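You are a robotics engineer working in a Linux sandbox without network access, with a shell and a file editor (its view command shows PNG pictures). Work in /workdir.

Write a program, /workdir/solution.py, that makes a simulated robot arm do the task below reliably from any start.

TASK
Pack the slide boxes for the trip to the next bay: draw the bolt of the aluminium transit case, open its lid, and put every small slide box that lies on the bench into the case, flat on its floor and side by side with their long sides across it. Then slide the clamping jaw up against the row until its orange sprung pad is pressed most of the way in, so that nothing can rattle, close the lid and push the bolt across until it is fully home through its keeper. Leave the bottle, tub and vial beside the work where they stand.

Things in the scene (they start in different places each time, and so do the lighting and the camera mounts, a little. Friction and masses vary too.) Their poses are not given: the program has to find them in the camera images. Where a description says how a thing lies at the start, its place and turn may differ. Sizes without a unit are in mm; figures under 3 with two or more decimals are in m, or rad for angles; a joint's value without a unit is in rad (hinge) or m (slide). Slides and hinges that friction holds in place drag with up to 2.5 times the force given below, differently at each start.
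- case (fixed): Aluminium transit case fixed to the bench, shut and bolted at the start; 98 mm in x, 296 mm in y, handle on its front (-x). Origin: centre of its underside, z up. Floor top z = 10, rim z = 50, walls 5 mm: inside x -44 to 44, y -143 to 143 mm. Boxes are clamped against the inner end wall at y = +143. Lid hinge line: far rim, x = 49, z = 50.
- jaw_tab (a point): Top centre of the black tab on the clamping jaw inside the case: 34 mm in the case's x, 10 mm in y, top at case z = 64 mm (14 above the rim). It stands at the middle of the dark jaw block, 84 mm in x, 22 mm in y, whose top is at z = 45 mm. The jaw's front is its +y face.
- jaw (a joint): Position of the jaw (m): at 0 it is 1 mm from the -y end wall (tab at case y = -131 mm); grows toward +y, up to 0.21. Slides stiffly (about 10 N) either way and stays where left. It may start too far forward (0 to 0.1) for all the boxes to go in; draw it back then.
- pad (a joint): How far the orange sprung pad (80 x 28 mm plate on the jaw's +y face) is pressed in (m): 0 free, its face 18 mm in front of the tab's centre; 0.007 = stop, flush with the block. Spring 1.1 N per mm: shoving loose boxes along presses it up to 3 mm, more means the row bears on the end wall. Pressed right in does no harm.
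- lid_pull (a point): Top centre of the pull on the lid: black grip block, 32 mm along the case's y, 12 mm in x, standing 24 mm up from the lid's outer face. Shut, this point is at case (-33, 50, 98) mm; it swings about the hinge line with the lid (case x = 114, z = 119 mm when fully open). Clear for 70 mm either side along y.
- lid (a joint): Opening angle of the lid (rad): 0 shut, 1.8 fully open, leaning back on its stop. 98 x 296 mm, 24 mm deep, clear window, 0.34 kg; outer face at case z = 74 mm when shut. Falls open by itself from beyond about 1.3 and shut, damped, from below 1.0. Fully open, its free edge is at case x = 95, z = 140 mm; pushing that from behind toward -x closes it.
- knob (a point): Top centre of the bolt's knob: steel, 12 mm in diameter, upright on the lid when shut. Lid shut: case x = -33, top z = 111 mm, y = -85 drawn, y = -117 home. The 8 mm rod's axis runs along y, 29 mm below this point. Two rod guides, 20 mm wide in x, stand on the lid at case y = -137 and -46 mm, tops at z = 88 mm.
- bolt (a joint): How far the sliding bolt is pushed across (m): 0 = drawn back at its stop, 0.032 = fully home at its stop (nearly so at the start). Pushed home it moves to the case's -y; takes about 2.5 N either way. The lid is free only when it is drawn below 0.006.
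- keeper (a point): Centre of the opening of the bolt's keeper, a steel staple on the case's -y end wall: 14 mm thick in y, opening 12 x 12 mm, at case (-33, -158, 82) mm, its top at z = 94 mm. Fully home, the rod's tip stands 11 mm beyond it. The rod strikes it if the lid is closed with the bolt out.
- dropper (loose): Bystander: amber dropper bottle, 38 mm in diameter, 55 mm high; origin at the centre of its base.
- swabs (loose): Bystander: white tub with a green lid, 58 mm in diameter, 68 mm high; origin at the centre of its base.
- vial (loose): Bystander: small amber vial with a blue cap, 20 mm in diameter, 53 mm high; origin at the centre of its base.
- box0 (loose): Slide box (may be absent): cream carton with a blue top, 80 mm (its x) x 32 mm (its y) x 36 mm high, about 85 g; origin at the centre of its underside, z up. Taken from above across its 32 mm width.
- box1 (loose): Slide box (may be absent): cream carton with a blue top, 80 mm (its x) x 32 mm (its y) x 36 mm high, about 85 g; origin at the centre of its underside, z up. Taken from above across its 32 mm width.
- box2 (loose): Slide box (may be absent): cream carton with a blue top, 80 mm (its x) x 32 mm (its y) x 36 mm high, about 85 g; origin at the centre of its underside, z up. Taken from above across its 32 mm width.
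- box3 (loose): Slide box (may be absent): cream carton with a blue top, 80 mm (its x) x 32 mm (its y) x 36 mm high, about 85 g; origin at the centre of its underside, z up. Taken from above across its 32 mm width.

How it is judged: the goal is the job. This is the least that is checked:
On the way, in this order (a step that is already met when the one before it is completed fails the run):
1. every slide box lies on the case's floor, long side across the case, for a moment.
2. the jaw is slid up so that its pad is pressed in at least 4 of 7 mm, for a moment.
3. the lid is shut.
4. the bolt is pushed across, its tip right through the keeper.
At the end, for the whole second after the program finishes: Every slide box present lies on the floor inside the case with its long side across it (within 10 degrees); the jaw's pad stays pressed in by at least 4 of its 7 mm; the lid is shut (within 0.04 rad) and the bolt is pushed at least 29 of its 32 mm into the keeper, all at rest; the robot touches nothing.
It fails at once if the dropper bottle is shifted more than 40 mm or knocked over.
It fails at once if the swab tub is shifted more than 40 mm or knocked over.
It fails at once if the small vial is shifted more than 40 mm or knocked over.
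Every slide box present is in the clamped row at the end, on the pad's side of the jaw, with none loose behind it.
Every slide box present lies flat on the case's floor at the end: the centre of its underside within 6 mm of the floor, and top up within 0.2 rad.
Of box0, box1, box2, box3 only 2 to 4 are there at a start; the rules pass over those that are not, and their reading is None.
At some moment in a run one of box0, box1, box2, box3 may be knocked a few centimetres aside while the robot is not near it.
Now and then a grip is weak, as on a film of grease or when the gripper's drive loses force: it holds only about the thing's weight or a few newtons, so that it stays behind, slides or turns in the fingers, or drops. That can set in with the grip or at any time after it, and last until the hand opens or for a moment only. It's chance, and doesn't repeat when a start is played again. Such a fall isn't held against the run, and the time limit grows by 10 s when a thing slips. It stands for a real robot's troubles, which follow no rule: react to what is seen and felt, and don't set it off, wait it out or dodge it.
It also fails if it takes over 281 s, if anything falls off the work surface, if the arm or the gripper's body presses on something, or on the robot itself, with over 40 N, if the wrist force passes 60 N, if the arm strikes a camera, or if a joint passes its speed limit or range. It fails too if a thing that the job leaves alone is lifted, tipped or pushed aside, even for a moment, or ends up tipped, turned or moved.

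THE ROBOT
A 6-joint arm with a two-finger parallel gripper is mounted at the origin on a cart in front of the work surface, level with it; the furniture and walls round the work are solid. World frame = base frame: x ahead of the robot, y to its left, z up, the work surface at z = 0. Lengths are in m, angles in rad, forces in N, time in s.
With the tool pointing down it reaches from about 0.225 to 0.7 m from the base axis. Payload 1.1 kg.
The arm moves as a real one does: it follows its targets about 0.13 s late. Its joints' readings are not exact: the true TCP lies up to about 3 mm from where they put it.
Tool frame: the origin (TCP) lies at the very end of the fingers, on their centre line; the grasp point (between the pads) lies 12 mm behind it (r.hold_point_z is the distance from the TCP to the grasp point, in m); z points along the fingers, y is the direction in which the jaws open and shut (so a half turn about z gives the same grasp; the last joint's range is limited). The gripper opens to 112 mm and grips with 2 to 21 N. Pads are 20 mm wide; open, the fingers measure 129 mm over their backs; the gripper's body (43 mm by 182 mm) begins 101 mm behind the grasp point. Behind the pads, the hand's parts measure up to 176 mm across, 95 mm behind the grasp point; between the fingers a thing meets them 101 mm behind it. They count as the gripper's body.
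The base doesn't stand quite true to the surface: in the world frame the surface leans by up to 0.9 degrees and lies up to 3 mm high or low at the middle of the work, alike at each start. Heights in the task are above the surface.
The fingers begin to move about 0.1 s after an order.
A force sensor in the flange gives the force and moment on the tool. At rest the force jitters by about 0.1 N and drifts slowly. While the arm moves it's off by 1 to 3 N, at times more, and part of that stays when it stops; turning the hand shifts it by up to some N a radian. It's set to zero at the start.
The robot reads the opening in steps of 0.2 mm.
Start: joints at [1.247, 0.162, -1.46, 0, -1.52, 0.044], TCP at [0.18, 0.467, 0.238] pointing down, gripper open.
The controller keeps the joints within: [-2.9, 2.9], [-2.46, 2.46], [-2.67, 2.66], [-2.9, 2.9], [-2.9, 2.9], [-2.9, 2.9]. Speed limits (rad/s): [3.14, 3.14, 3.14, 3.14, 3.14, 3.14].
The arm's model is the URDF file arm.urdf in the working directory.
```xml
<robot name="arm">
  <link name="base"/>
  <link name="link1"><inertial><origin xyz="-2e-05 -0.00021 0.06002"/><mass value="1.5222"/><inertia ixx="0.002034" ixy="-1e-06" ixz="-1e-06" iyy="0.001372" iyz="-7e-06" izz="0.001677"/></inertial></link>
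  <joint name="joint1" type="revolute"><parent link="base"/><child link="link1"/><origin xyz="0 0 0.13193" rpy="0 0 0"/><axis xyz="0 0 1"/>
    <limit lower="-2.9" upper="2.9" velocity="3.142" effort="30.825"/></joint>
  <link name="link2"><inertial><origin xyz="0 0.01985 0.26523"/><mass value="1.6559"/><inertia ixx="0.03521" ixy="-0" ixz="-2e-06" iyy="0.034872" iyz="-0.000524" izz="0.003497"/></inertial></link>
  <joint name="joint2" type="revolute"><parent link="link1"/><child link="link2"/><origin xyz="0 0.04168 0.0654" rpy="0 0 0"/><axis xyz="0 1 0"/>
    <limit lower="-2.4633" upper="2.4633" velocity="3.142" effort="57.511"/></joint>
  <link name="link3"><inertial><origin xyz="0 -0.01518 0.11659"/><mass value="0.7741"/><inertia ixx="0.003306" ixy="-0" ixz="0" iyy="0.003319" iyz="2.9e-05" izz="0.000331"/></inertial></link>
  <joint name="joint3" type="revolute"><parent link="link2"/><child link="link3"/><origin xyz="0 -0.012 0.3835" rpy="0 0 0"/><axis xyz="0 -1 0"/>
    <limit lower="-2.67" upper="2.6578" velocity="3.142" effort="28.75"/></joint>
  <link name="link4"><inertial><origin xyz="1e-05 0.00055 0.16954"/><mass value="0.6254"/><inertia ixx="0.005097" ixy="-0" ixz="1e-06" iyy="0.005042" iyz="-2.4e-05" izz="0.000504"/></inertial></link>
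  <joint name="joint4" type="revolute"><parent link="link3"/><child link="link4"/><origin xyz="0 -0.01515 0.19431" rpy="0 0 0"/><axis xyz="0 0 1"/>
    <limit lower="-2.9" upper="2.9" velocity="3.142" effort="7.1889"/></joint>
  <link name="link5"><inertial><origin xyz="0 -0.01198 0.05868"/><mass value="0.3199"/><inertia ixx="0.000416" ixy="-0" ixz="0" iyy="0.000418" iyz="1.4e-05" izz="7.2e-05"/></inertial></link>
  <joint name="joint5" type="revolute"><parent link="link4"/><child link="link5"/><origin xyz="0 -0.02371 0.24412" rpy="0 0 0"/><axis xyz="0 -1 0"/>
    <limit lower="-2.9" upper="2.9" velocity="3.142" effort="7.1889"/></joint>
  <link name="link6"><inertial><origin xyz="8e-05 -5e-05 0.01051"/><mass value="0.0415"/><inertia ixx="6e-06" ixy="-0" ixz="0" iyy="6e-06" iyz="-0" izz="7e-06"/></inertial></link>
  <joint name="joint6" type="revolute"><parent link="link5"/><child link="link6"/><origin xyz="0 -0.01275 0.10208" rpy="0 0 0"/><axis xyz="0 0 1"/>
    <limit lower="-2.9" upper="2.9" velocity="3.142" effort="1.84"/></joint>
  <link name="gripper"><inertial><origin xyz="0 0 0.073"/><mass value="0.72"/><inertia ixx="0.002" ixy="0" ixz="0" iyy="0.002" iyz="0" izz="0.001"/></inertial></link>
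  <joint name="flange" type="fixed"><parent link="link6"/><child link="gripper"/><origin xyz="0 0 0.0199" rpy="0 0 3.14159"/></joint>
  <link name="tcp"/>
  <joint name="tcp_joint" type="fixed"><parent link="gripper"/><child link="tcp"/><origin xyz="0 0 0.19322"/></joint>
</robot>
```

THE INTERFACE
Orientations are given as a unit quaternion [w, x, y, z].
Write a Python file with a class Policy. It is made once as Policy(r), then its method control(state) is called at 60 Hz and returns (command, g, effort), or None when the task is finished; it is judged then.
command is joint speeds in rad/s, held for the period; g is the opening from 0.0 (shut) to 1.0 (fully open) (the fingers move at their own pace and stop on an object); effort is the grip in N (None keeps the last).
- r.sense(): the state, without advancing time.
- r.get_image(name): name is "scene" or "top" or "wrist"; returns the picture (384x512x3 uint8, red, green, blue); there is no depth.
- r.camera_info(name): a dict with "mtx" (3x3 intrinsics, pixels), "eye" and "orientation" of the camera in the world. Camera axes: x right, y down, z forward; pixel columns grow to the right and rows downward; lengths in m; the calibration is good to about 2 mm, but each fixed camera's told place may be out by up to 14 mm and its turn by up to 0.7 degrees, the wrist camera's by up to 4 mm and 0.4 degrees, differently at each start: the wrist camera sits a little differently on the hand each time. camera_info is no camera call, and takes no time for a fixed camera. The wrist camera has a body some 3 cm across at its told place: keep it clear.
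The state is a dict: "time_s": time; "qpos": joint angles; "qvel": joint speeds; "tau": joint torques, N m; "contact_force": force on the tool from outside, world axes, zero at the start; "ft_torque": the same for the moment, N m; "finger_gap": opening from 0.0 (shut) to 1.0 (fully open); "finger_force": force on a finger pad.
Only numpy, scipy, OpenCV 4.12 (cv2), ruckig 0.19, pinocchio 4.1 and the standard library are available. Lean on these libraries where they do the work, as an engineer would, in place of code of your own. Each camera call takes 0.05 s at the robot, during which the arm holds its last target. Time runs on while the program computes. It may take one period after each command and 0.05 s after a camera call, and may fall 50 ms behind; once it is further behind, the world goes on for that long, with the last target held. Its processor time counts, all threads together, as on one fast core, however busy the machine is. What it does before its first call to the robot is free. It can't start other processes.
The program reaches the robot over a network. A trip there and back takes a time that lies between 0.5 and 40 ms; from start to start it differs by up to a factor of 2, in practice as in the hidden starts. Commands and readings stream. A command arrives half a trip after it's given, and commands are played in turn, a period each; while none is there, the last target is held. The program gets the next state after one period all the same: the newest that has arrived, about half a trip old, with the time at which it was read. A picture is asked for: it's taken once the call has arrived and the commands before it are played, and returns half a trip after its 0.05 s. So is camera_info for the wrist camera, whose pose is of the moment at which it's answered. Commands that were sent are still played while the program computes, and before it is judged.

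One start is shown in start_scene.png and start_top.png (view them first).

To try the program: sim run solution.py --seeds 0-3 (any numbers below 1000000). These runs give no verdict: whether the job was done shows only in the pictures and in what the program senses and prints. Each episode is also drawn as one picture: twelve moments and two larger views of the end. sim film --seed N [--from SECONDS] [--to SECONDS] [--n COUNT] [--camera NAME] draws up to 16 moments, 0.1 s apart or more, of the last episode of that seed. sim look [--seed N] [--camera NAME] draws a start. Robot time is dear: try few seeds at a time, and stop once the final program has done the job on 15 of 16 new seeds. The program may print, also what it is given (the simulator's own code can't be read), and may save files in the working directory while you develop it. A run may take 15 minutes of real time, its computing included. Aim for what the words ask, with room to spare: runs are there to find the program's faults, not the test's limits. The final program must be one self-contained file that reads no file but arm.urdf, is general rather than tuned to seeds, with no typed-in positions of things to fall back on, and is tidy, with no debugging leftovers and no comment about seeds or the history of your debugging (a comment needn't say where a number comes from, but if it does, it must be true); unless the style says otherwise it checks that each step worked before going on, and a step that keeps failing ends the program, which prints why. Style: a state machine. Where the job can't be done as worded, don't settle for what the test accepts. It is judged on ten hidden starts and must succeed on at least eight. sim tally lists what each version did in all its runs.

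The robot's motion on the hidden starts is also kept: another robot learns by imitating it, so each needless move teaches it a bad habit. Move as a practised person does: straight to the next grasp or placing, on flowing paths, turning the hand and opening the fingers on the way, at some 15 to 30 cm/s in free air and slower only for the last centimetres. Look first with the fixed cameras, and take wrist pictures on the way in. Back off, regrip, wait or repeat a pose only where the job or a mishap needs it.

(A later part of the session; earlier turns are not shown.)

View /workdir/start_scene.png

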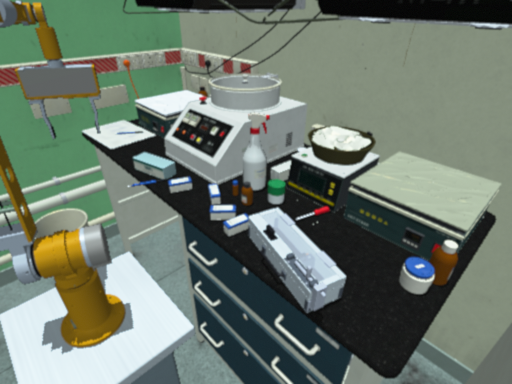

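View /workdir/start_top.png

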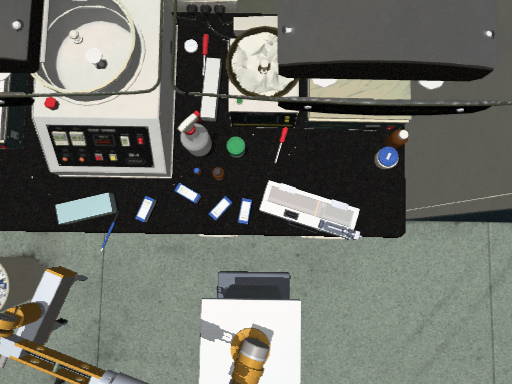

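```bash
cd /workdir && cat -n solution.py | sed -n 1,480p
```

```bash
cd /workdir && cat -n solution.py | sed -n 481,1100p
```

```text
     1	"""Packs the slide boxes into the transit case, clamps them, shuts the lid and bolts it.
     2	
     3	A state machine: each state of Policy is a generator that yields once per control period
     4	and returns the next state. Poses are 4x4 matrices in metres. Figures in the frame of the
     5	case, a box or the hand are written in millimetres. A hand pose is (x, y, z, yaw, tilt):
     6	the camera is on the side that yaw points to, and tilt leans the hand towards that side.
     7	"""
     8	import collections
     9	import itertools
    10	import math
    11	
    12	import cv2
    13	import numpy as np
    14	import pinocchio as pin
    15	import ruckig
    16	from scipy.spatial.transform import Rotation
    17	
    18	cv2.setNumThreads(1)
    19	
    20	MM = 1e-3
    21	DT = 1 / 60
    22	START_JOINTS = np.array([1.247, 0.162, -1.46, 0, -1.52, 0.044])
    23	PICTURE_AGE = 0.058           # s from a picture being taken to the newest state on its return
    24	FAST, NEAR, DOWN, SLOW, CREEP = 0.28, 0.16, 0.12, 0.09, 0.024  # m/s
    25	LEVER = 0.17                  # m of travel that one radian of hand turn counts as
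    26	FULL_OPENING, SEARCH_OPENING = 112, 90
    27	FINGER = 8.4                  # thickness of a fingertip
    28	GRIP = 14.0                   # N
    29	BOX = np.array([79.5, 31.6, 36.0])
    30	FLOOR, END_WALL = 10, 143     # of the case's inside
    31	PAD_BACK = -111               # case y of the pad's face with the jaw nearly at its back stop
    32	ROOM = (13.5, 15.0)           # least and preferred space for a finger beside a box in the case
    33	CARRY = 82                    # height of a carried box's underside, above the bystanders
    34	TURN_TILT = 0.62              # the hand leans this far each way to turn a tipped box over
    35	TRIES = 4
    36	
    37	
    38	# ---------------------------------------------------------------- geometry
    39	
    40	def rigid(shift=(0, 0, 0), turn=(0, 0, 0)):
    41	    T = np.eye(4)
    42	    T[:3, :3] = pin.exp3(np.array(turn, float))
    43	    T[:3, 3] = shift
    44	    return T
    45	
    46	
    47	def shifted(T, x=0.0, y=0.0, z=0.0):
    48	    return T @ rigid(np.array([x, y, z]) * MM)
    49	
    50	
    51	def apply(T, points):
    52	    return np.asarray(points, float) @ T[:3, :3].T + T[:3, 3]
    53	
    54	
    55	def heading(T):
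    56	    return math.atan2(T[1, 0], T[0, 0])
    57	
    58	
    59	def wrap(angle, period=2 * np.pi):
    60	    return (angle + period / 2) % period - period / 2
    61	
    62	
    63	def apart(A, B):
    64	    return np.linalg.norm(A[:2, 3] - B[:2, 3]) / MM
    65	
    66	
    67	def extent(box, direction):
    68	    """Half the size of a box along a direction in the world."""
    69	    return np.abs(direction @ box[:3, :3]) @ BOX / 2
    70	
    71	
    72	def upright(box):
    73	    return box[2, 2] > 0.72
    74	
    75	
    76	def tool_frame(pose):
    77	    return rigid(pose[:3], (0, 0, pose[3])) @ rigid(turn=(0, pose[4], 0)) @ np.diag([1.0, -1, -1, 1])
    78	
    79	
    80	def tool_pose(T):
    81	    return np.r_[T[:3, 3], math.atan2(T[0, 1], -T[1, 1]), math.atan2(-T[2, 0], -T[2, 2])]
    82	
    83	
    84	def raised(pose, height):
    85	    return pose + [0, 0, height * MM, 0, 0]
    86	
    87	
    88	def told_pose(info):
    89	    T = rigid(info["eye"])
    90	    T[:3, :3] = Rotation.from_quat(info["orientation"], scalar_first=True).as_matrix()
    91	    return T
    92	
    93	
    94	# ---------------------------------------------------------------- vision
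    95	
    96	class View:
    97	    """A picture, split into the channels that tell the parts apart, with its camera."""
    98	
    99	    def __init__(self, image, K, pose, hand=None):
   100	        self.image, self.K, self.pose, self.hand = image, K, pose, hand
   101	        r, g, b = cv2.split(image.astype(np.float32))
   102	        self.light = np.minimum(np.minimum(r, g), b) + 25
   103	        self.value = np.maximum(np.maximum(r, g), b) + 25
   104	        self.blue = (b - (r + g) / 2) / (b + 25)
   105	        self.orange = (r - b) / (r + 25)
   106	        self.hidden = np.zeros(image.shape[:2], np.uint8)
   107	
   108	    def project(self, T, points):
   109	        p = apply(np.linalg.inv(self.pose) @ T, points) @ self.K.T
   110	        return p[..., :2] / p[..., 2:]
   111	
   112	    def paint(self, canvas, colour, T, xs, ys, zs):
   113	        """Fills what a block with these bounds in the frame T covers in the picture."""
   114	        corners = np.array(list(itertools.product(xs, ys, zs))) * MM
   115	        cv2.fillConvexPoly(canvas, cv2.convexHull(np.rint(self.project(T, corners)).astype(np.int32)), colour)
   116	
   117	    def hide(self, T, xs, ys, zs):
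   118	        """Marks what such a block covers as not to be trusted."""
   119	        self.paint(self.hidden, 1, T, xs, ys, zs)
   120	
   121	    def plan(self, channel, T, xs, ys, z, fill=0.0):
   122	        """The channel resampled on the grid xs (rows) by ys (columns) at height z in the frame T."""
   123	        grid = np.array([[0, xs[1] - xs[0], xs[0]], [ys[1] - ys[0], 0, ys[0]], [0, 0, z], [0, 0, 1 / MM]])
   124	        H = self.K @ (np.linalg.inv(self.pose) @ T)[:3] @ grid
   125	        return cv2.warpPerspective(channel, H, (len(ys), len(xs)), borderValue=fill,
   126	                                   flags=cv2.WARP_INVERSE_MAP | cv2.INTER_LINEAR)
   127	
   128	
   129	class Edges:
   130	    """Straight model edges, sampled. Each line is (from, to, direction in which the channel rises)."""
   131	
   132	    def __init__(self, channel, contrast, step, lines):
   133	        self.channel, self.contrast = channel, contrast
   134	        points, along, rising, line = [], [], [], []
   135	        for i, (a, b, side) in enumerate(lines):
   136	            length = math.dist(a, b)
   137	            for point in np.linspace(a, b, int(length / step) + 1):
   138	                points.append(point)
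   139	                along.append(np.subtract(b, a) / length)
   140	                rising.append(side)
   141	                line.append(i)
   142	        self.points, self.along, self.rising = (np.array(v) * MM for v in (points, along, rising))
   143	        self.line = np.array(line)
   144	
   145	    def search(self, view, T, reach):
   146	        """Looks up to reach pixels across each sample: the pixels found, normals, which are edges, which in sight."""
   147	        uv = view.project(T, self.points)
   148	        tangent = view.project(T, self.points + self.along) - uv
   149	        normal = tangent[:, ::-1] * [1, -1] / np.linalg.norm(tangent, axis=1, keepdims=True)
   150	        normal *= np.sign(np.sum(normal * (view.project(T, self.points + self.rising) - uv), 1))[:, None]
   151	        steps = np.arange(-reach - 6, reach + 6.1, 0.5)
   152	        across = (uv[:, None] + steps[:, None] * normal[:, None]).astype(np.float32)
   153	        profile = cv2.remap(getattr(view, self.channel), across, None, cv2.INTER_LINEAR,
   154	                            borderMode=cv2.BORDER_REPLICATE)
   155	        # Brightness edges are picked by ratio, which holds in shadow, and centred by difference, which holds in blur.
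   156	        level = profile if self.channel == "blue" else np.log(profile)
   157	        rise, middles = level[:, 4:] - level[:, :-4], steps[2:-2]
   158	        best = np.argmax(rise * (1 - 0.4 * (middles / reach) ** 2) * (np.abs(middles) <= reach), 1)
   159	        strength, offset = rise[np.arange(len(uv)), best], middles[best]
   160	        slope, middles = np.maximum(np.diff(profile), 0) ** 2 + 1e-9, steps[1:] - 0.25
   161	        for _ in range(3):
   162	            weight = slope * np.exp(-0.5 * ((middles - offset[:, None]) / 1.8) ** 2)
   163	            offset = weight @ middles / weight.sum(1)
   164	        found = uv + offset[:, None] * normal
   165	        hidden = cv2.remap(view.hidden, found[None].astype(np.float32), None, cv2.INTER_NEAREST, borderValue=1)
   166	        return found, normal, (hidden[0] == 0) & (strength > self.contrast), hidden[0] == 0
   167	
   168	    def fit(self, view, T, shifts, turns, reaches):
   169	        """Refines the model's pose T, which may be out by shifts (mm) and turns (rad) in its own frame.
   170	
   171	        Gives the pose and, for each line, the share of its samples in sight that lie on an edge."""
   172	        x = np.zeros(6)
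   173	
   174	        def pose(v):
   175	            return T @ rigid(v[:3] * shifts * MM, v[3:] * turns)
   176	
   177	        def misfit(v):
   178	            return np.sum((view.project(pose(v), self.points) - found) * normal, 1)
   179	
   180	        for reach in reaches:
   181	            found, normal, real, in_sight = self.search(view, pose(x), reach)
   182	            error, x0 = misfit(x), x
   183	            J = np.stack([(misfit(x + 1e-3 * d) - error) / 1e-3 for d in np.eye(6)], 1)
   184	            for scale in np.geomspace(reach, max(reach / 8, 0.6), 5):
   185	                weight = real / (1 + ((error + J @ (x - x0)) / scale) ** 2) ** 2
   186	                x = np.linalg.solve((J.T * weight) @ J + np.eye(6), (J.T * weight) @ (J @ x0 - error))
   187	        good = real & (np.abs(misfit(x)) < 1.2)
   188	        return pose(x), np.bincount(self.line, good) / np.maximum(np.bincount(self.line, in_sight), 4)
   189	
   190	
   191	# Where the black pads meet the fingers, in the tool frame with the gripper wide open.
   192	PADS = Edges("light", 0.08, 1, [line for s in (-1, 1) for line in (
   193	    ((8.7, s * 58.7, -4), (8.75, s * 58.65, -33), (0, s, 0)),
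   194	    ((7, s * 58.6, -35.55), (-7, s * 58.4, -36.5), (0, s, 0)))])
   195	# The outline of the shut lid, leaving out the hinges and the keeper. The keeper's end is listed both
   196	# ways round: in shadow it is darker than the floor behind it.
   197	LID = Edges("light", 0.1, 3, [
   198	    ((-49, -30, 74), (-49, 145, 74), (1, 0, 0)),
   199	    ((49, -50, 74), (49, 50, 74), (-1, 0, 0)),
   200	    ((-46, 148, 74), (46, 148, 74), (0, -1, 0)),
   201	    ((-10, -148, 74), (46, -148, 74), (0, 1, 0)),
   202	    ((49, 118, 74), (49, 145, 74), (-1, 0, 0)),
   203	    ((49, -145, 74), (49, -118, 74), (-1, 0, 0)),
   204	    ((-49, -140, 74), (-49, -35, 74), (1, 0, 0)),
   205	    ((-10, -148, 74), (46, -148, 74), (0, -1, 0))])
   206	# The rim of the open case.
   207	RIM = Edges("light", 0.1, 3, [
   208	    ((44, -130, 50), (44, 130, 50), (1, 0, 0)),
   209	    ((-49, -140, 50), (-49, 140, 50), (1, 0, 0)),
   210	    ((-45, 148, 50), (40, 148, 50), (0, -1, 0))])
   211	# The pale label on a box's blue top. A box's frame is at its centre.
   212	LABEL = Edges("blue", 0.07, 1.5, [line for s in (-1, 1) for line in (
   213	    ((s * 30.2, -12, 18), (s * 30.2, 12, 18), (s, 0, 0)),
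   214	    ((-29, s * 13.2, 18), (29, s * 13.2, 18), (0, s, 0)))])
   215	
   216	# How a box can lie: its turn from upright, the spots on its upper face that are blue and pale, and spots round it.
   217	Rest = collections.namedtuple("Rest", "turn blue pale around")
   218	UPRIGHT = Rest((0, 0, 0), [(x, y) for x in (-35, 35) for y in (-9, 9)],
   219	               [(x, y) for x in (-22, 0, 22) for y in (-8, 8)], [])
   220	AROUND = [(-50, 0), (50, 0), (-25, -27), (25, -27), (-25, 27), (25, 27)]
   221	TIPPED = (Rest((-np.pi / 2, 0, 0), [(x, 14) for x in (-33, 0, 33)],
   222	               [(x, y) for x in (-33, 0, 33) for y in (-12, 4)], AROUND),
   223	          Rest((np.pi, 0, 0), [], [(x, y) for x in (-33, 0, 33) for y in (-10, 10)], AROUND),
   224	          Rest((0, np.pi / 2, 0), [(14, -10), (14, 10)], [(x, y) for x in (-12, 4) for y in (-10, 10)],
   225	               [(0, -27), (0, 27), (-29, 0), (29, 0)]))
   226	CAP = 8                       # height in a box's frame at which its blue cap begins
   227	
   228	
   229	def find_case(view, near, span, turns):
   230	    """Rough pose of the shut case, and its score: a bright oblong with a dark pull on a darker ground."""
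   231	    xs, ys = np.arange(-span[0] - 68, span[0] + 68, 4.0), np.arange(-span[1] - 168, span[1] + 168, 4.0)
   232	    best = (-np.inf, None)
   233	    for turn in turns:
   234	        T = near @ rigid(turn=(0, 0, turn))
   235	        plan = np.log(view.plan(view.light, T, xs, ys, 74, fill=90))
   236	        inner, outer = cv2.blur(plan, (73, 25)), cv2.blur(plan, (81, 33))
   237	        ground = (outer * 81 * 33 - inner * 73 * 25) / (81 * 33 - 73 * 25)
   238	        pull = np.roll(cv2.blur(plan, (9, 5)), (8, -13), (0, 1))
   239	        _, score, _, (j, i) = cv2.minMaxLoc((inner - ground + 0.2 * (inner - pull))[17:-17, 42:-42])
   240	        if score > best[0]:
   241	            best = score, shifted(T, xs[i + 17], ys[j + 42])
   242	    return best
   243	
   244	
   245	def find_boxes(view, T, xs, ys, base, rest=UPRIGHT):
   246	    """Rough poses, best first, of the boxes that lie in this way at height base in the frame T."""
   247	    lying = rigid(turn=rest.turn)
   248	    half = extent(lying, np.array([0, 0, 1]))
   249	    cell = xs[1] - xs[0]
   250	    margin = int(55 / cell) + 1
   251	
   252	    def plan(channel):
   253	        return np.pad(cv2.blur(view.plan(channel, T, xs, ys, base + 2 * half), (3, 3)), margin)
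   254	
   255	    def at(values, angle, x, y):
   256	        i = margin + round((x * math.cos(angle) - y * math.sin(angle)) / cell)
   257	        j = margin + round((x * math.sin(angle) + y * math.cos(angle)) / cell)
   258	        return values[i:i + len(xs), j:j + len(ys)]
   259	
   260	    in_sight = view.hidden == 0
   261	    blue = plan(np.minimum(view.blue - 0.08, 0.4) * in_sight)
   262	    pale = plan(np.minimum(0.5 - view.blue, 0.4) * (in_sight & (view.light > 85)))
   263	    level = plan(np.log(view.value))
   264	    best, turn = np.zeros((2, len(xs), len(ys)), np.float32)
   265	    for angle in np.arange(0, 2 * np.pi if rest.blue and rest.around else np.pi, np.pi / 24):
   266	        face = [at(blue, angle, *spot) for spot in rest.blue] + [at(pale, angle, *spot) for spot in rest.pale]
   267	        weakest, overall = np.minimum.reduce(face), sum(face) / len(face)
   268	        if rest.around:
   269	            dimmest = np.minimum.reduce([at(level, angle, *spot) for spot in rest.pale])
   270	            overall = sum(np.clip(dimmest - at(level, angle, *spot), 0, 0.6) for spot in rest.around) / len(rest.around)
   271	            weakest = np.minimum(weakest, overall)
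   272	        score = (weakest > 0.09) * (0.6 * weakest + 0.4 * overall)
   273	        turn[score > best] = angle
   274	        best = np.maximum(best, score)
   275	    boxes = []
   276	    while best.max() > (0.13 if rest.around else 0.19) and len(boxes) < 5:
   277	        i, j = np.unravel_index(best.argmax(), best.shape)
   278	        boxes.append(shifted(T, xs[i], ys[j], base + half) @ rigid(turn=(0, 0, turn[i, j])) @ lying)
   279	        cv2.circle(best, (int(j), int(i)), int(26 / cell), 0, -1)
   280	    return boxes
   281	
   282	
   283	def fit_box(view, box):
   284	    """The exact pose of a level box with its label in sight, or None."""
   285	    box, share = LABEL.fit(view, box, (5, 5, 4), (0.005, 0.005, 0.1), (9, 5, 3, 2))
   286	    return box if np.sum(share > 0.6) >= 3 else None
   287	
   288	
   289	def fit_leaning_box(view, box):
   290	    """The same for a box that may rest on something at a slant. Its whole label must show."""
   291	    fits = [LABEL.fit(view, box @ rigid(turn=turn), (6, 6, 25), (0.2, 0.2, 0.1), (9, 5, 3, 2))
   292	            for turn in ((0, 0, 0), (0.4, 0, 0), (-0.4, 0, 0), (0, 0.4, 0), (0, -0.4, 0))]
   293	    box, share = max(fits, key=lambda fit: fit[1].sum())
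   294	    if share.min() < 0.75:
   295	        return None
   296	    return fit_box(view, rigid(box[:3, 3], (0, 0, heading(box)))) if box[2, 2] > 0.985 else box
   297	
   298	
   299	def slants(box):
   300	    """A box as it is, and with either end propped up."""
   301	    across = np.array([-box[1, 0], box[0, 0], 0])
   302	    propped = [rigid(box[:3, 3] + [0, 0, 13 * MM], 0.36 * way * across) @ rigid(-box[:3, 3]) @ box for way in (-1, 1)]
   303	    return [box] + (propped if abs(box[2, 0]) < 0.5 else [])
   304	
   305	
   306	def fit_tipped_box(view, box):
   307	    """Fits the outline of a box that has no label in sight; gives the pose and how like the picture it is, 0 to 1."""
   308	    corners = np.array(list(itertools.product((-1, 1), repeat=3))) * (BOX / 2 - 1)  # its edges are rounded
   309	    ring = corners[cv2.convexHull(np.float32(view.project(box, corners * MM)), returnPoints=False)[:, 0]]
   310	    outline = Edges("value", 0.15, 2, [(a, b, -(a + b) / np.linalg.norm(a + b))
   311	                                       for a, b in zip(ring, np.roll(ring, 1, 0))])
   312	    up = np.abs(box[2, :3])
   313	    flat = up.max() > 0.99
   314	    give = 0.5 if flat else 2.0
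   315	    box, share = outline.fit(view, box, give + 6 * (1 - up), 0.01 * give + 0.12 * up, (10, 5, 2))
   316	    drawn = np.zeros_like(view.hidden)
   317	    eye = apply(np.linalg.inv(box), view.pose[:3, 3])[2] / MM
   318	    for colour, zs in ((1, (-17, CAP)), (2, (CAP, 17)))[::1 if eye > CAP else -1]:
   319	        view.paint(drawn, colour, box, (-38.5, 38.5), (-14.5, 14.5), zs)
   320	    if eye > 18:
   321	        view.paint(drawn, 1, box, (-30, 30), (-13, 13), (18,))
   322	    inside, around = drawn > 0, cv2.dilate(drawn, np.ones((31, 31), np.uint8)) > 0
   323	    if not inside.any():
   324	        return box, 0.0
   325	    lit, ground = np.percentile(view.light[inside], 65), np.percentile(view.light[around & ~inside], 30)
   326	    shown = np.where(view.blue > 0.22, 2, view.light > 0.85 * math.sqrt(lit * ground))
   327	    likeness = np.mean(((drawn == shown) & (view.hidden == 0))[inside]) * np.clip(2 * math.log(lit / ground), 0, 1)
   328	    return box, likeness * (0.6 + 0.4 * np.mean(share[outline.line])) - (0 if flat else 0.05)
   329	
   330	
   331	class BenchMap:
   332	    """What stands on the bench besides the case and the boxes, from the top camera, as maps of distance (mm).
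   333	
   334	    tall: to bulky things, which may reach up to the hand. low: to any thing. free: to any thing or the bench's edge."""
   335	
   336	    XS, YS = np.arange(0, 900, 4.0), np.arange(-700, 700, 4.0)
   337	
   338	    def __init__(self, view, case, boxes):
   339	        def disk(cells):
   340	            return cv2.getStructuringElement(cv2.MORPH_ELLIPSE, (cells, cells))
   341	
   342	        things = np.uint8((view.light > 90) | (view.value - view.light > 28))
   343	        view.paint(things, 0, case, (-58, 58), (-182, 157), (0, 74))
   344	        for box in boxes:
   345	            view.paint(things, 0, box, (-47, 47), (-23, 23), (-18, 18))
   346	        things = view.plan(cv2.morphologyEx(things, cv2.MORPH_CLOSE, disk(3)), np.eye(4), self.XS, self.YS, 50)
   347	        things = cv2.morphologyEx(things, cv2.MORPH_OPEN, disk(3))
   348	        bulky = cv2.morphologyEx(things, cv2.MORPH_OPEN, disk(17))
   349	        _, part = cv2.connectedComponents(bulky)
   350	        floor = bulky & np.isin(part, part[np.hypot(self.XS[:, None], self.YS) < 250])
   351	        bench = 1 - cv2.dilate(floor, disk(11))
   352	        self.tall, self.low, self.free = (4 * cv2.distanceTransform(1 - mask, cv2.DIST_L2, 3)
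   353	                                          for mask in (bulky & bench, things & bench, things))
   354	
   355	    def cell(self, points):
   356	        return tuple(np.searchsorted(grid[:-1] + 2, points[..., k] / MM) for k, grid in enumerate((self.XS, self.YS)))
   357	
   358	
   359	def find_pad(view, case):
   360	    """The case y at which the orange pad leaves the jaw block, and how wide it shows; None if out of sight."""
   361	    ys = np.arange(-135, 135, 0.5)
   362	    plan = view.plan(view.orange, case, np.arange(-36, 37, 2.0), ys, 43.5)
   363	    orange = ys[np.mean(plan > 0.35, 0) > 0.25]
   364	    return (orange[0], len(orange) * 0.5) if len(orange) else None
   365	
   366	
   367	# ---------------------------------------------------------------- motion
   368	
   369	class Stroke:
   370	    """One jerk-limited move along offset(0..1). Strokes that overlap in time add up to a flowing path."""
   371	
   372	    def __init__(self, offset, length, speed):
   373	        self.offset, self.length, self.time, self.done = offset, max(length, 1e-6), 0.0, 0.0
   374	        ask = ruckig.InputParameter(1)
   375	        ask.target_position = [self.length]
   376	        ask.max_velocity, ask.max_acceleration, ask.max_jerk = [speed], [1.2], [12.0]
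   377	        self.profile = ruckig.Trajectory(1)
   378	        ruckig.Ruckig(1).calculate(ask, self.profile)
   379	
   380	    def advance(self):
   381	        self.time += DT
   382	        before = self.offset(self.done)
   383	        over = self.time >= self.profile.duration
   384	        self.done = 1.0 if over else self.profile.at_time(self.time)[0][0] / self.length
   385	        return self.offset(self.done) - before
   386	
   387	    @property
   388	    def left(self):
   389	        return (1 - self.done) * self.length / MM
   390	
   391	
   392	class Arm:
   393	    """Turns strokes of the hand into joint speeds. target is the pose commanded now, goal where the strokes end."""
   394	
   395	    def __init__(self):
   396	        self.model = pin.buildModelFromUrdf("arm.urdf")
   397	        self.data = self.model.createData()
   398	        self.tcp = self.model.getFrameId("tcp")
   399	        self.q = START_JOINTS.copy()
   400	        self.goal = self.target = tool_pose(self.fk(self.q))
   401	        self.strokes = []
   402	
   403	    def fk(self, q):
   404	        pin.framesForwardKinematics(self.model, self.data, q)
   405	        return self.data.oMf[self.tcp].homogeneous.copy()
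   406	
   407	    def ik(self, pose, q):
   408	        T = tool_frame(pose)
   409	        for _ in range(2):
   410	            now = self.fk(q)
   411	            error = np.r_[T[:3, 3] - now[:3, 3], pin.log3(T[:3, :3] @ now[:3, :3].T)]
   412	            J = pin.computeFrameJacobian(self.model, self.data, q, self.tcp, pin.LOCAL_WORLD_ALIGNED)
   413	            q = q + J.T @ np.linalg.solve(J @ J.T + 1e-5 * np.eye(6), error)
   414	        return np.clip(q, self.model.lowerPositionLimit + 0.03, self.model.upperPositionLimit - 0.03)
   415	
   416	    def follow(self, offset, length, speed):
   417	        self.strokes.append(Stroke(offset, length, speed))
   418	        self.goal = self.goal + offset(1.0) - offset(0.0)
   419	        return self.strokes[-1]
   420	
   421	    def start(self, pose, speed):
   422	        delta = pose - self.goal
   423	        length = max(np.linalg.norm(delta[:3]), LEVER * np.linalg.norm(delta[3:]))
   424	        return self.follow(lambda u: u * delta, length, speed)
   425	
   426	    def halt(self, height=None):
   427	        """Stops where the target is, or recoils to the given height."""
   428	        if height is not None:
   429	            self.target = np.r_[self.target[:2], height, self.target[3:]]
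   430	        self.strokes, self.goal = [], self.target
   431	
   432	    def step(self):
   433	        for stroke in self.strokes:
   434	            self.target = self.target + stroke.advance()
   435	        self.strokes = [stroke for stroke in self.strokes if stroke.done < 1]
   436	        speed = (self.ik(self.target, self.q) - self.q) / DT
   437	        speed /= max(1.0, np.abs(speed).max() / 2.4)
   438	        self.q = self.q + speed * DT
   439	        return speed
   440	
   441	
   442	# ---------------------------------------------------------------- the job
   443	
   444	class GiveUp(Exception):
   445	    """A step keeps failing."""
   446	
   447	
   448	class Slipped(Exception):
   449	    """The fingers have closed past what they held."""
   450	
   451	
   452	# A way to take a box. release is None if it can go straight into the case, else the tilt to set it down with.
   453	Grasp = collections.namedtuple("Grasp", "pose width opening release")
   454	
   455	
   456	class Policy:
   457	    def __init__(self, r):
   458	        self.r = r
   459	        self.arm = Arm()
   460	        self.opening = FULL_OPENING
   461	        self.force = np.zeros(3)
   462	        self.history = collections.deque(maxlen=10)
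   463	        self.failures = collections.Counter()
   464	        self.top_error = np.eye(4)
   465	        self.case = None
   466	        self.pad = None       # case y of the pad's face when it is free
   467	        self.knob_drawn = None
   468	        self.count = 0
   469	        self.packed = []      # poses of the boxes that lie properly in the case
   470	        self.loose = []       # poses of the others, as far as they are known
   471	        self.map = None
   472	        self.front_line = None  # world x beyond which there is sure to be bench
   473	        self.spot = None      # where to look for a box that has gone astray
   474	        self.grasp = None
   475	        self.held = None      # pose of the held box in the tool frame
   476	        self.holding = None   # (width held, state to go to if it slips)
   477	        self.machine = self.run()
   478	
   479	    def control(self, state):
   480	        self.state = state
```

```text
   481	        self.history.append(state)
   482	        self.force = self.force + 0.35 * (state["contact_force"] - self.force)
   483	        try:
   484	            next(self.machine)
   485	        except StopIteration:
   486	            return None
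   487	        return self.arm.step(), self.opening / FULL_OPENING, GRIP
   488	
   489	    def run(self):
   490	        step = self.survey
   491	        try:
   492	            while step:
   493	                print(f"{self.state['time_s']:6.1f} s  {step.__name__}")
   494	                try:
   495	                    step = yield from step()
   496	                except Slipped:
   497	                    self.arm.halt()
   498	                    step, self.holding = self.holding[1], None
   499	            print("Done: the boxes are clamped and the case is shut and bolted.")
   500	        except GiveUp as reason:
   501	            print(f"Giving up: {reason}.")
   502	            self.arm.halt()
   503	
   504	    def failed(self, reason, tries=TRIES):
   505	        self.failures[reason] += 1
   506	        if self.failures[reason] >= tries:
   507	            raise GiveUp(f"{reason} ({tries} times)")
   508	        print(f"          {reason}")
   509	
   510	    # ------------------------------------------------------------ senses
   511	
   512	    @property
   513	    def gap(self):
   514	        return self.state["finger_gap"] * FULL_OPENING
   515	
   516	    @property
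   517	    def hand(self):
   518	        return self.arm.fk(self.state["qpos"])
   519	
   520	    def local(self, place):
   521	        """The position of a frame or a hand pose in the case's frame."""
   522	        return apply(np.linalg.inv(self.case), place[:3, 3] if place.ndim == 2 else place[:3]) / MM
   523	
   524	    def top_view(self):
   525	        info = self.r.camera_info("top")
   526	        return View(self.r.get_image("top"), info["mtx"], self.top_error @ told_pose(info))
   527	
   528	    def wrist_view(self):
   529	        image = self.r.get_image("wrist")
   530	        states = [*self.history, self.r.sense()]
   531	        times = [s["time_s"] for s in states]
   532	        readings = np.array([[*s["qpos"], s["finger_gap"]] for s in states]).T
   533	        *joints, gap = (np.interp(times[-1] - PICTURE_AGE, times, values) for values in readings)
   534	        hand = self.arm.fk(np.array(joints))
   535	        view = View(image, self.wrist_K, hand @ self.mount, hand)
   536	        inner = gap * FULL_OPENING / 2
   537	        for side in (-1, 1):
   538	            view.hide(hand, (-10, 10), (side * inner, side * (inner + 9)), (1, -40))
   539	            view.hide(hand, (-10, 10), (side * (inner + 2), side * (inner + 15)), (-36, -100))
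   540	        return view
   541	
   542	    def rim_seen(self, view):
   543	        """The open case's pose by its rim in this picture, or the known pose if the rim is unclear."""
   544	        case, share = RIM.fit(view, self.case, (2, 2, 0.5), (0.001, 0.001, 0.005), (7, 4, 2))
   545	        print('   rim', self.local(case).round(1), share.round(2))
   546	        return case if share[0] > 0.5 else self.case
   547	
   548	    def bench_boxes(self, view):
   549	        seen = find_boxes(view, rigid((0, 0, self.case[2, 3])), np.arange(200, 720, 3.0), np.arange(-600, 600, 3.0), 0)
   550	        return [box for box in seen if not self.in_case(box)]
   551	
   552	    def in_case(self, box):
   553	        x, y, _ = self.local(box)
   554	        return abs(x) < 49 and abs(y) < 148
   555	
   556	    def on_bench(self, box):
   557	        return not self.in_case(box) and self.map.free[self.map.cell(box[:3, 3])] > 8
   558	
   559	    def stands_free(self, box):
   560	        return box[2, 2] > 0.99 and not self.in_case(box)
   561	
   562	    def take_stock(self, seen):
   563	        """Merges the boxes just seen with those known, and sorts them into packed and loose."""
   564	        def novelty(old):
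   565	            return min((np.linalg.norm((old - box)[:3, 3]) / MM for box in seen), default=math.inf)
   566	
   567	        self.count = max(self.count, len(seen))
   568	        unseen = [old for old in self.packed + self.loose if novelty(old) > 20]
   569	        unseen.sort(key=lambda old: (self.in_case(old), novelty(old)), reverse=True)
   570	        boxes = seen + unseen[:self.count - len(seen)]
   571	        self.packed, self.loose = [], []
   572	        for box in sorted(boxes, key=lambda box: -self.local(box)[1]):
   573	            left = self.count - len(self.packed) - 1
   574	            room = self.front(box) - PAD_BACK >= left * (BOX[1] + ROOM[0]) + ROOM[0]
   575	            (self.packed if self.lies_well(box) and room else self.loose).append(box)
   576	
   577	    def lies_well(self, box):
   578	        """Whether a box is flat on the case's floor, across it, and before the jaw."""
   579	        _, y, z = self.local(box)
   580	        skew = abs(wrap(heading(box) - heading(self.case), np.pi))
   581	        return self.in_case(box) and y > self.pad and z < FLOOR + 18 + 10 and box[2, 2] > 0.97 and skew < 0.16
   582	
   583	    def front(self, box):
   584	        """The case y of a box's side towards the jaw."""
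   585	        return self.local(box)[1] - extent(box, self.case[:3, 1])
   586	
   587	    # ------------------------------------------------------------ moves
   588	
   589	    def at(self, x, y, z, tilt=0.0):
   590	        """A hand pose in the case's frame, the fingers opening along the case."""
   591	        return np.r_[apply(self.case, np.array([x, y, z]) * MM), heading(self.case), tilt]
   592	
   593	    def tick(self):
   594	        yield
   595	        if self.holding and self.gap < self.holding[0] - 7:
   596	            raise Slipped
   597	
   598	    def wait(self, seconds):
   599	        for _ in range(round(seconds / DT)):
   600	            yield from self.tick()
   601	
   602	    def move(self, pose, speed=FAST, blend=0.0):
   603	        """Moves to pose and returns blend mm short of it, so that the next move flows on."""
   604	        stroke = self.arm.start(pose, speed)
   605	        while stroke.left > blend:
   606	            yield from self.tick()
   607	
   608	    def travel(self, pose, blend):
   609	        """Moves between the bench and the case, round the end of the open lid if that is in the way."""
   610	        a, b = self.local(self.arm.goal), self.local(pose)
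   611	        share = (195 - a[1]) / (b[1] - a[1] + 1e-9)
   612	        if 0 < share < 1 and a[0] + share * (b[0] - a[0]) > 5:
   613	            via = self.arm.goal + share * (pose - self.arm.goal)
   614	            via[:2] = self.at(0, 195, 0)[:2]
   615	            yield from self.move(via, FAST, 20)
   616	        yield from self.move(pose, FAST, blend)
   617	
   618	    def rise(self, z, blend):
   619	        """Goes straight up to the case height z, unless it is higher already."""
   620	        yield from self.move(raised(self.arm.goal, max(0.0, z - self.local(self.arm.goal)[2])), FAST, blend)
   621	
   622	    def lower(self, pose, speed, within, limit=8.0):
   623	        """Comes down until the hand is within so many mm of pose; False if it meets something on the way."""
   624	        zero = self.force
   625	        stroke = self.arm.start(pose, speed)
   626	        late = 0
   627	        while self.hand[2, 3] - pose[2] > within * MM and late < 20:
   628	            late += stroke.left == 0
   629	            if (self.force - zero)[2] > limit:
   630	                self.arm.halt(self.hand[2, 3])
   631	                return False
   632	            yield from self.tick()
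   633	        return True
   634	
   635	    def grip(self):
   636	        """Closes the fingers and gives the width they stop at."""
   637	        self.opening = 0
   638	        yield from self.wait(0.15)
   639	        still = 0
   640	        for _ in range(90):
   641	            before = self.gap
   642	            yield from self.tick()
   643	            pressing = self.state["finger_force"] > 0.5
   644	            still = still + 1 if abs(self.gap - before) < 0.3 and (pressing or self.gap < 2) else 0
   645	            if still >= 3:
   646	                break
   647	        return self.gap
   648	
   649	    def let_go(self, opening):
   650	        self.holding, self.opening = None, opening
   651	        yield from self.wait(0.15)
   652	
   653	    def shove(self, x, y, z, tilt, limit, to_stop=True):
   654	        """Pushes along the case with the shut fingers until they are at y, or stall on a stop there.
   655	
   656	        The arm gives under load, so it is the measured hand that counts. Ends with the load taken
   657	        off, and gives how far short of y the fingers came."""
   658	        way = np.sign(y - self.local(self.arm.goal)[1])
   659	        zero = self.force
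   660	        yield from self.move(self.at(x, y, z, tilt), SLOW, 1)
   661	        stroke = self.arm.start(self.at(x, y + 45 * way, z, tilt), CREEP if to_stop else 2 * CREEP)
   662	        trail = collections.deque(maxlen=10)
   663	        while stroke.left > 0:
   664	            trail.append(way * (y - self.local(self.hand)[1]))
   665	            load = way * (zero - self.force) @ self.case[:3, 1]
   666	            stalled = len(trail) == trail.maxlen and trail[0] - trail[-1] < 0.4 and trail[-1] < 3
   667	            if load > limit or stalled or (not to_stop and trail[-1] < 3):
   668	                break
   669	            yield from self.tick()
   670	        print('   shove', np.round(trail[-1], 1), round(load, 1))
   671	        self.arm.halt()
   672	        yield from self.move(self.at(x, y - way * (trail[-1] + 5), z, tilt), NEAR, 3)
   673	        return trail[-1]
   674	
   675	    # ------------------------------------------------------------ states: opening the case
   676	
   677	    def survey(self):
   678	        """Finds the case and the boxes from above, and the wrist camera's true seat from the fingers."""
   679	        info = self.r.camera_info("wrist")
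   680	        self.wrist_K, told = info["mtx"], np.linalg.inv(self.hand) @ told_pose(info)
   681	        view = View(self.r.get_image("wrist"), self.wrist_K, told)
   682	        error, share = PADS.fit(view, np.eye(4), (4, 4, 4), (0, 0, 0.004), (16, 8, 3, 2))
   683	        self.mount = np.linalg.inv(error) @ told
   684	        self.top = self.top_view()
   685	        score, case = find_case(self.top, rigid((0.45, 0, 0)), (250, 450), np.radians(np.arange(-72, 73, 4)))
   686	        print('   pads', share.round(2), 'case', score)
   687	        if share.min() < 0.4 or score < 0.5:
   688	            self.failed("the fingers or the case can't be made out")
   689	            yield from self.wait(0.2)
   690	            return self.survey
   691	        self.case, _ = LID.fit(self.top, case, (10, 10, 0), (0, 0, 0.05), (4, 2))
   692	        return self.locate_case
   693	
   694	    def locate_case(self):
   695	        """Takes the case's exact pose on the way to the bolt, and with it the top camera's error."""
   696	        self.opening = 0
   697	        yield from self.move(self.at(-25, -25, 240), FAST, 3)
   698	        self.arm.start(self.at(-25, -30, 225), 2 * CREEP)
   699	        yield from self.wait(0.25)
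   700	        view = self.wrist_view()
   701	        _, case = find_case(view, self.case, (44, 44), np.radians([-3, 0, 3]))
   702	        case, share = LID.fit(view, case, (10, 10, 4), (0.004, 0.004, 0.05), (10, 5, 2))
   703	        print('   lid', share.round(2), case[:3].round(4).tolist())
   704	        if share[:3].min() < 0.5:
   705	            self.failed("the lid's outline can't be made out")
   706	            yield from self.wait(0.3)
   707	            return self.locate_case
   708	        self.top_error = rigid(case[:3, 3] - self.case[:3, 3])
   709	        self.top.pose = self.top_error @ self.top.pose
   710	        self.case = case
   711	        self.take_stock(self.bench_boxes(self.top))
   712	        if not self.loose:
   713	            raise GiveUp("no slide box is in sight")
   714	        self.map = BenchMap(self.top, case, self.loose)
   715	        self.front_line = min(T[0, 3] for T in [case, *self.loose])
   716	        return self.draw_bolt
   717	
   718	    def draw_bolt(self):
   719	        self.opening = 0
   720	        yield from self.move(self.at(-33, -140, 126), FAST, 20)
   721	        short = math.inf
   722	        if (yield from self.lower(self.at(-33, -140, 101), SLOW, 8)):
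   723	            short = yield from self.shove(-33, -85 - 6 - FINGER, 101, 0, limit=22)
   724	            self.knob_drawn = shifted(self.case, -33, -85 - short, 111)
   725	        yield from self.rise(128, 10)
   726	        if abs(short) > 5:
   727	            self.failed("the bolt did not come back to its stop")
   728	            return self.draw_bolt
   729	        return self.open_lid
   730	
   731	    def on_pull(self, angle):
   732	        """The hand holding the pull with the lid at this angle; it turns part of the way with the lid."""
   733	        tilt = -0.25 + 0.2 * angle
   734	        x = 49 - 82 * math.cos(angle) + 41 * math.sin(angle)
   735	        z = 50 + 82 * math.sin(angle) + 41 * math.cos(angle)
   736	        return self.at(x - 8 * math.sin(tilt), 50, z - 8 * math.cos(tilt), tilt)
   737	
   738	    def open_lid(self):
   739	        """Swings the lid by its pull to where it falls open by itself."""
   740	        self.opening = 48
   741	        yield from self.move(self.at(-40, 50, 122, -0.25), FAST, 15)
   742	        clear = yield from self.lower(self.on_pull(0), DOWN, 11)
   743	        if not clear or abs((yield from self.grip()) - 32) > 4:
   744	            self.failed("the fingers missed the lid's pull")
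   745	            yield from self.let_go(48)
   746	            yield from self.rise(150, 10)
   747	            return self.lid_slipped
   748	        self.holding = 32, self.lid_slipped
   749	        zero = self.force
   750	        swing = self.arm.follow(lambda u: self.on_pull(1.55 * u), 0.135, 0.12)
   751	        while swing.left > 0:
   752	            if np.linalg.norm(self.force - zero) > 32:
   753	                self.arm.halt()
   754	                self.failed("the lid is held fast")
   755	                yield from self.let_go(48)
   756	                yield from self.rise(170, 10)
   757	                return self.draw_bolt
   758	            yield from self.tick()
   759	        yield from self.let_go(48)
   760	        yield from self.move(self.at(84, 50, 178), FAST, 18)
   761	        return self.check_open
   762	
   763	    def lid_slipped(self):
   764	        """Sees where the lid has gone: shut again, to be taken anew, or part open, to be pushed the rest of the way."""
   765	        self.failed("the lid did not come open", 6)
   766	        self.opening = 48
   767	        x = self.local(self.arm.goal)[0]
   768	        height = 140 if x < 15 else 170
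< truncated lines 289-386 >
...with a cost for being roundabout."""
   867	        up = np.argmax(np.abs(box[2, :3]))
   868	        for axis in {0, 1, 2} - {up}:
   869	            for yaw in self.yaws_along(box[:3, axis], box[:3, 3]):
   870	                ahead = np.array([math.cos(yaw), math.sin(yaw), 0])
   871	                lean = math.atan2(box[:3, 2] @ ahead, box[2, 2])
   872	                if upright(box) and axis == 1:
   873	                    ways = [(0, lean + tilt, None) for tilt in (0, -0.2, -0.4)]
   874	                else:
   875	                    ways = [(6, tilt, tilt) for tilt in (0, -0.3)]
   876	                    if not upright(box) and axis == (1 if up == 0 else 0):
   877	                        ways.append((0, math.copysign(TURN_TILT, lean), -math.copysign(TURN_TILT, lean)))
   878	                for cost, tilt, release in ways:
   879	                    for along in (0, -16, 16) if extent(box, ahead) > 30 else (0,):
   880	                        for spare in (13, 6):
   881	                            pose = np.r_[box[:3, 3] + along * MM * ahead, yaw, tilt]
   882	                            pose[:3] += (7 if release is None else 4) * MM * tool_frame(pose)[:3, 2]
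   883	                            yield (cost + abs(along) / 25 + (13 - spare) / 20,
   884	                                   Grasp(pose, BOX[axis], BOX[axis] + spare, release))
   885	
   886	    def choose_grasp(self, box, like):
   887	        """The plainest grasp that has room, with the hand turned least from the pose like."""
   888	        options = [(cost + abs(g.pose[3] - like[3]) + 2 * abs(g.pose[4] - like[4]), g) for cost, g in self.grasps(box)]
   889	        best = (math.inf, None)
   890	        for cost, grasp in sorted(options, key=lambda option: option[0]):
   891	            if cost >= best[0]:
   892	                break
   893	            cost += (0.6 if grasp.release is None else 2.0) * self.crowding(grasp.pose, grasp.opening)
   894	            if cost < best[0]:
   895	                best = cost, grasp
   896	        print('   grasp', round(best[0], 2), best[1].pose.round(3), best[1][1:], round(self.crowding(best[1].pose, best[1].opening), 1))
   897	        return best[1]
   898	
   899	    # ------------------------------------------------------------ states: the boxes
   900	
   901	    def pick(self):
   902	        """Goes to the nearest box, with a last look on the way down. Tipped ones wait until the bench is clear."""
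   903	        self.loose.sort(key=lambda box: (not self.in_case(box), not upright(box), abs(self.local(box)[1])))
   904	        self.spot = box = self.loose.pop(0)
   905	        grasp = self.choose_grasp(box, self.at(0, 0, 0))
   906	        self.opening = min(grasp.opening + (17 if self.stands_free(box) else 0), FULL_OPENING)
   907	        yield from self.travel(raised(grasp.pose, 95), 22)
   908	        if self.stands_free(box):
   909	            self.arm.start(raised(grasp.pose, 60), SLOW)
   910	            yield from self.wait(0.25)
   911	            view = self.wrist_view()
   912	            grid = np.arange(-100, 100, 2.0)
   913	            near = [b for b in find_boxes(view, box, grid, grid, -18)
   914	                    if not self.in_case(b) and all(apart(b, other) > 15 for other in self.loose)]
   915	            box = fit_box(view, min(near, key=lambda b: apart(b, self.spot))) if near else None
   916	            if box is None:
   917	                self.failed("a box is not where it was last seen", 6)
   918	                return self.search
   919	            print('   box', box[:3, 3].round(4), ((box - self.spot)[:3, 3] / MM).round(1))
   920	            self.spot, grasp = box, self.choose_grasp(box, grasp.pose)
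   921	        change = grasp.pose - self.arm.goal
   922	        if np.linalg.norm(change[:2]) > 15 * MM or np.abs(change[3:]).max() > 0.2:
   923	            yield from self.move(raised(grasp.pose, 70), FAST, 5)
   924	        self.grasp, self.opening = grasp, grasp.opening
   925	        yield from self.move(raised(grasp.pose, 50), NEAR, 4)
   926	        return self.take
   927	
   928	    def take(self):
   929	        """Comes down round the box, grips it and lifts it; takes hold anew if the grip is felt to be weak."""
   930	        grasp, box = self.grasp, self.spot
   931	        clear = yield from self.lower(grasp.pose, DOWN if self.stands_free(box) else DOWN / 2, 11)
   932	        if not clear or abs((yield from self.grip()) - grasp.width) > (3 if upright(box) else 6):
   933	            self.failed("the fingers missed a box", 6)
   934	            yield from self.let_go(grasp.opening)
   935	            return self.search
   936	        self.held = np.linalg.inv(self.hand) @ box
   937	        self.held[1, 3] = 0
   938	        if grasp.release is None:
   939	            top = self.held[:3, 2]
   940	            self.held[:3, :3] = rigid(turn=(0, math.atan2(-top[0], -top[2]), 0))[:3, :3] @ np.diag([1, -1, -1])
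   941	        self.holding = self.gap, self.box_slipped
   942	        lift = self.arm.start(raised(grasp.pose, max(40, CARRY + 18 - self.local(box)[2])), FAST)
   943	        while lift.left > 28:
   944	            yield from self.tick()
   945	            if max(self.history[k]["finger_force"] for k in (-1, -2)) < GRIP / 2:
   946	                self.arm.halt()
   947	                self.failed("the grip on a box is weak", 8)
   948	                yield from self.move(grasp.pose, NEAR)
   949	                yield from self.let_go(grasp.opening)
   950	                yield from self.wait(0.15)
   951	                return self.take
   952	        return self.place if grasp.release is None else self.set_down
   953	
   954	    def placing(self, y, height):
   955	        """The hand pose that has the held box level and across the case at y, its underside at this height."""
   956	        return tool_pose(shifted(self.case, 0, y, height + 18) @ np.linalg.inv(self.held))
   957	
   958	    def measure_held(self, view):
   959	        """Updates where the box sits in the fingers; False if its label can't be made out."""
   960	        expected = view.hand @ self.held
   961	        box, share = LABEL.fit(view, expected, (3, 1, 3), (0.003, 0.005, 0.01), (8, 4, 2))
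   962	        if np.sum(share > 0.7) < 3:
   963	            fits = [LABEL.fit(view, shifted(expected, z=-slid) @ rigid(turn=(0, turn, 0)),
   964	                              (5, 2, 8), (0.01, 0.15, 0.04), (14, 8, 4, 2))
   965	                    for slid in (3, 18) for turn in (0, -0.3, 0.3, -0.6, 0.6)]
   966	            box, share = max(fits, key=lambda fit: fit[1].sum())
   967	        print('   held', ((np.linalg.inv(expected) @ box)[:3, 3] / MM).round(1), Rotation.from_matrix(expected[:3, :3].T @ box[:3, :3]).as_rotvec().round(3), share.round(2))
   968	        if np.sum(share > 0.7) < 3:
   969	            return False
   970	        self.held = np.linalg.inv(view.hand) @ box
   971	        return True
   972	
   973	    def place(self):
   974	        """Lowers the box to the floor next to the row, after a look at it and the rim together."""
   975	        y = self.row_end() - self.spacing() - BOX[1] / 2
   976	        yield from self.travel(self.placing(y, CARRY), 12)
   977	        self.arm.start(self.placing(y, 68), SLOW)
   978	        yield from self.wait(0.2)
   979	        view = self.wrist_view()
   980	        if not self.measure_held(view) or not -0.7 < self.placing(y, 0)[4] < 0.2:
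   981	            self.failed("a box has turned in the fingers")
   982	            level = self.placing(y, 0)[4]
   983	            self.grasp = self.grasp._replace(release=np.clip(level, -TURN_TILT, TURN_TILT))
   984	            yield from self.rise(130, 10)
   985	            return self.set_down
   986	        view.hide(view.hand @ self.held, (-41, 41), (-17, 17), (-18, 18))
   987	        self.case = self.rim_seen(view)
   988	        turned = abs(self.placing(y, 0)[4] - self.arm.goal[4]) > 0.08
   989	        yield from self.move(self.placing(y, 60), NEAR if turned else SLOW, 0 if turned else 5)
   990	        down = yield from self.lower(self.placing(y, FLOOR - 2), SLOW, 5)
   991	        if not down and self.local(self.hand @ self.held)[2] - 18 > FLOOR + 5:
   992	            self.failed("a box met something on its way into the case")
   993	            yield from self.move(self.placing(y, CARRY), NEAR, 5)
   994	            return self.place
   995	        yield from self.let_go(BOX[1] + 6)
   996	        self.packed.append(shifted(self.case, 0, y, FLOOR + 18))
   997	        if self.loose:
   998	            self.take_stock(self.bench_boxes(self.top_view()))
   999	        yield from self.rise(100, 35)
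  1000	        return self.next_job()
  1001	
  1002	    def free_place(self):
  1003	        """The nearest place on the bench beside the case that has room all round for turning a box."""
  1004	        places = np.array(list(itertools.product(np.arange(self.front_line, 0.6, 0.01), np.arange(-0.5, 0.5, 0.01), [0])))
  1005	        room = np.minimum(self.map.free[self.map.cell(places)], apply(np.linalg.inv(self.case), places)[:, 1] / MM - 170)
  1006	        for box in self.loose:
  1007	            room = np.minimum(room, np.hypot(*(places - box[:3, 3])[:, :2].T) / MM - 43)
  1008	        way = np.hypot(*(places - self.arm.goal[:3])[:, :2].T) / MM
  1009	        return places[np.argmax(np.minimum(room, 85) - 0.04 * way)] + [0, 0, self.case[2, 3]]
  1010	
  1011	    def set_down(self):
  1012	        """Puts a box that can't go in as it is held on the bench; a tipped one is turned a quarter on the way."""
  1013	        self.failed("a box has to be set down and taken anew", 10)
  1014	        place = self.free_place()
  1015	        bearing = math.atan2(place[1], place[0])
  1016	
  1017	        def option(yaw):
  1018	            pose = np.r_[0, 0, 0, yaw, self.grasp.release]
  1019	            box = tool_frame(pose) @ self.held
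  1020	            pose[:3] = place - box[:3, 3] + [0, 0, extent(box, np.array([0, 0, 1])) * MM]
  1021	            faces_away = max(0, box[:2, 2] @ place[:2] / np.linalg.norm(place[:2]))
  1022	            return 2 * self.crowding(pose, self.grasp.opening) + abs(yaw - self.arm.goal[3]) + 3 * faces_away, pose
  1023	
  1024	        _, pose = min(map(option, bearing + np.linspace(-2.3, 2.3, 13)), key=lambda o: o[0])
  1025	        print('   set', place.round(3), pose.round(2), _, self.crowding(pose, self.grasp.opening))
  1026	        self.spot = rigid(place)
  1027	        yield from self.travel(raised(pose, 95), 10)
  1028	        yield from self.lower(raised(pose, -8), SLOW, 2, limit=3.5)
  1029	        yield from self.let_go(self.grasp.opening)
  1030	        yield from self.wait(0.2)
  1031	        return self.search
  1032	
  1033	    def box_slipped(self):
  1034	        self.failed("a box slipped from the fingers", 7)
  1035	        self.spot = tool_frame(self.arm.goal) @ self.held
  1036	        yield from self.rise(110, 20)
  1037	        return self.search
  1038	
  1039	    def boxes_near(self, view, spot):
  1040	        """The boxes in a wrist picture round a spot: those with their labels up, and a tipped one if any is missing."""
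  1041	        T = shifted(self.case, *self.local(spot)[:2], 0)
  1042	        grid = np.arange(-170, 170, 2.0)
  1043	        seen = []
  1044	        for base in (FLOOR / 2, 42, -25):
  1045	            for rough in find_boxes(view, T, grid, grid, base):
  1046	                box = fit_leaning_box(view, rough)
  1047	                if (box is not None and self.local(box)[2] > 5
  1048	                        and all(np.linalg.norm((box - other)[:3, 3]) > 20 * MM for other in seen)):
  1049	                    seen.append(box)
  1050	        self.take_stock(seen)
  1051	        if len(self.packed + self.loose) == self.count:
  1052	            return
  1053	        lid, half = self.open_lid_block()
  1054	        view.hide(lid, (-half[0], half[0] - 8), (-half[1], half[1]), (-half[2], half[2]))
  1055	        for box in self.packed + self.loose:
  1056	            view.hide(box, (-40, 40), (-16, 16), (-18, 18))
  1057	        rough = [box for rest in TIPPED for base in (0, FLOOR, FLOOR + 36)
  1058	                 for box in find_boxes(view, T, grid, grid, base, rest)
  1059	                 if (self.in_case(box) if base else self.on_bench(box))]
  1060	        fits = [fit_tipped_box(view, slanted) for box in rough for slanted in slants(box)]
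  1061	        box, likeness = max(fits, key=lambda fit: fit[1], default=(None, 0))
  1062	        print('   tipped', len(fits), sorted(round(f[1], 2) for f in fits)[-4:])
  1063	        if likeness > 0.72:
  1064	            self.loose.append(box)
  1065	        print('   stock', [self.local(b).round(0) for b in self.packed], [(self.local(b).round(0), b[2, :3].round(2), round(heading(b), 2)) for b in self.loose])
  1066	
  1067	    def search(self):
  1068	        """Looks for the box that is unaccounted for: from above where it was lost, then wider."""
  1069	        yield from self.rise(110, 20)
  1070	        self.opening = SEARCH_OPENING
  1071	        x, y, _ = self.local(self.spot)
  1072	        yaw = self.arm.goal[3] if abs(y) > 220 else heading(self.case)
  1073	        spot = np.r_[self.at(x if abs(y) > 220 else min(x, 0), y, 0)[:3], yaw, 0]
  1074	        back = np.array([math.cos(yaw), math.sin(yaw), 0, 0, 0]) * MM
  1075	        for view_from in (raised(spot, 135) - 25 * back, raised(spot, 210) - 70 * back,
  1076	                          self.at(-50, 50, 210), self.at(-100, 260, 210)):
  1077	            yield from self.travel(view_from, 0)
  1078	            yield from self.wait(0.15)
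  1079	            self.boxes_near(self.wrist_view(), shifted(tool_frame(view_from), 40))
  1080	            if len(self.packed + self.loose) < self.count:
  1081	                self.take_stock(self.bench_boxes(self.top_view()))
  1082	            if len(self.packed + self.loose) == self.count:
  1083	                return self.next_job()
  1084	        self.failed("a box can't be found", 2)
  1085	        return self.search
  1086	
  1087	    # ------------------------------------------------------------ states: closing the case
  1088	
  1089	    def check_row(self, view):
  1090	        """Whether each packed box is seen to lie well; one that isn't is struck off, to be looked for."""
  1091	        for i, expected in enumerate(self.packed):
  1092	            box = fit_box(view, expected)
  1093	            print('   row', None if box is None else (self.local(box).round(1), round(wrap(heading(box) - heading(self.case), np.pi), 3)))
  1094	            if box is None or not self.lies_well(box):
  1095	                self.failed("a box does not lie well in the case")
  1096	                self.spot = self.packed.pop(i)
  1097	                return False
  1098	        return True
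  1099	
  1100	    def clamp(self):
```

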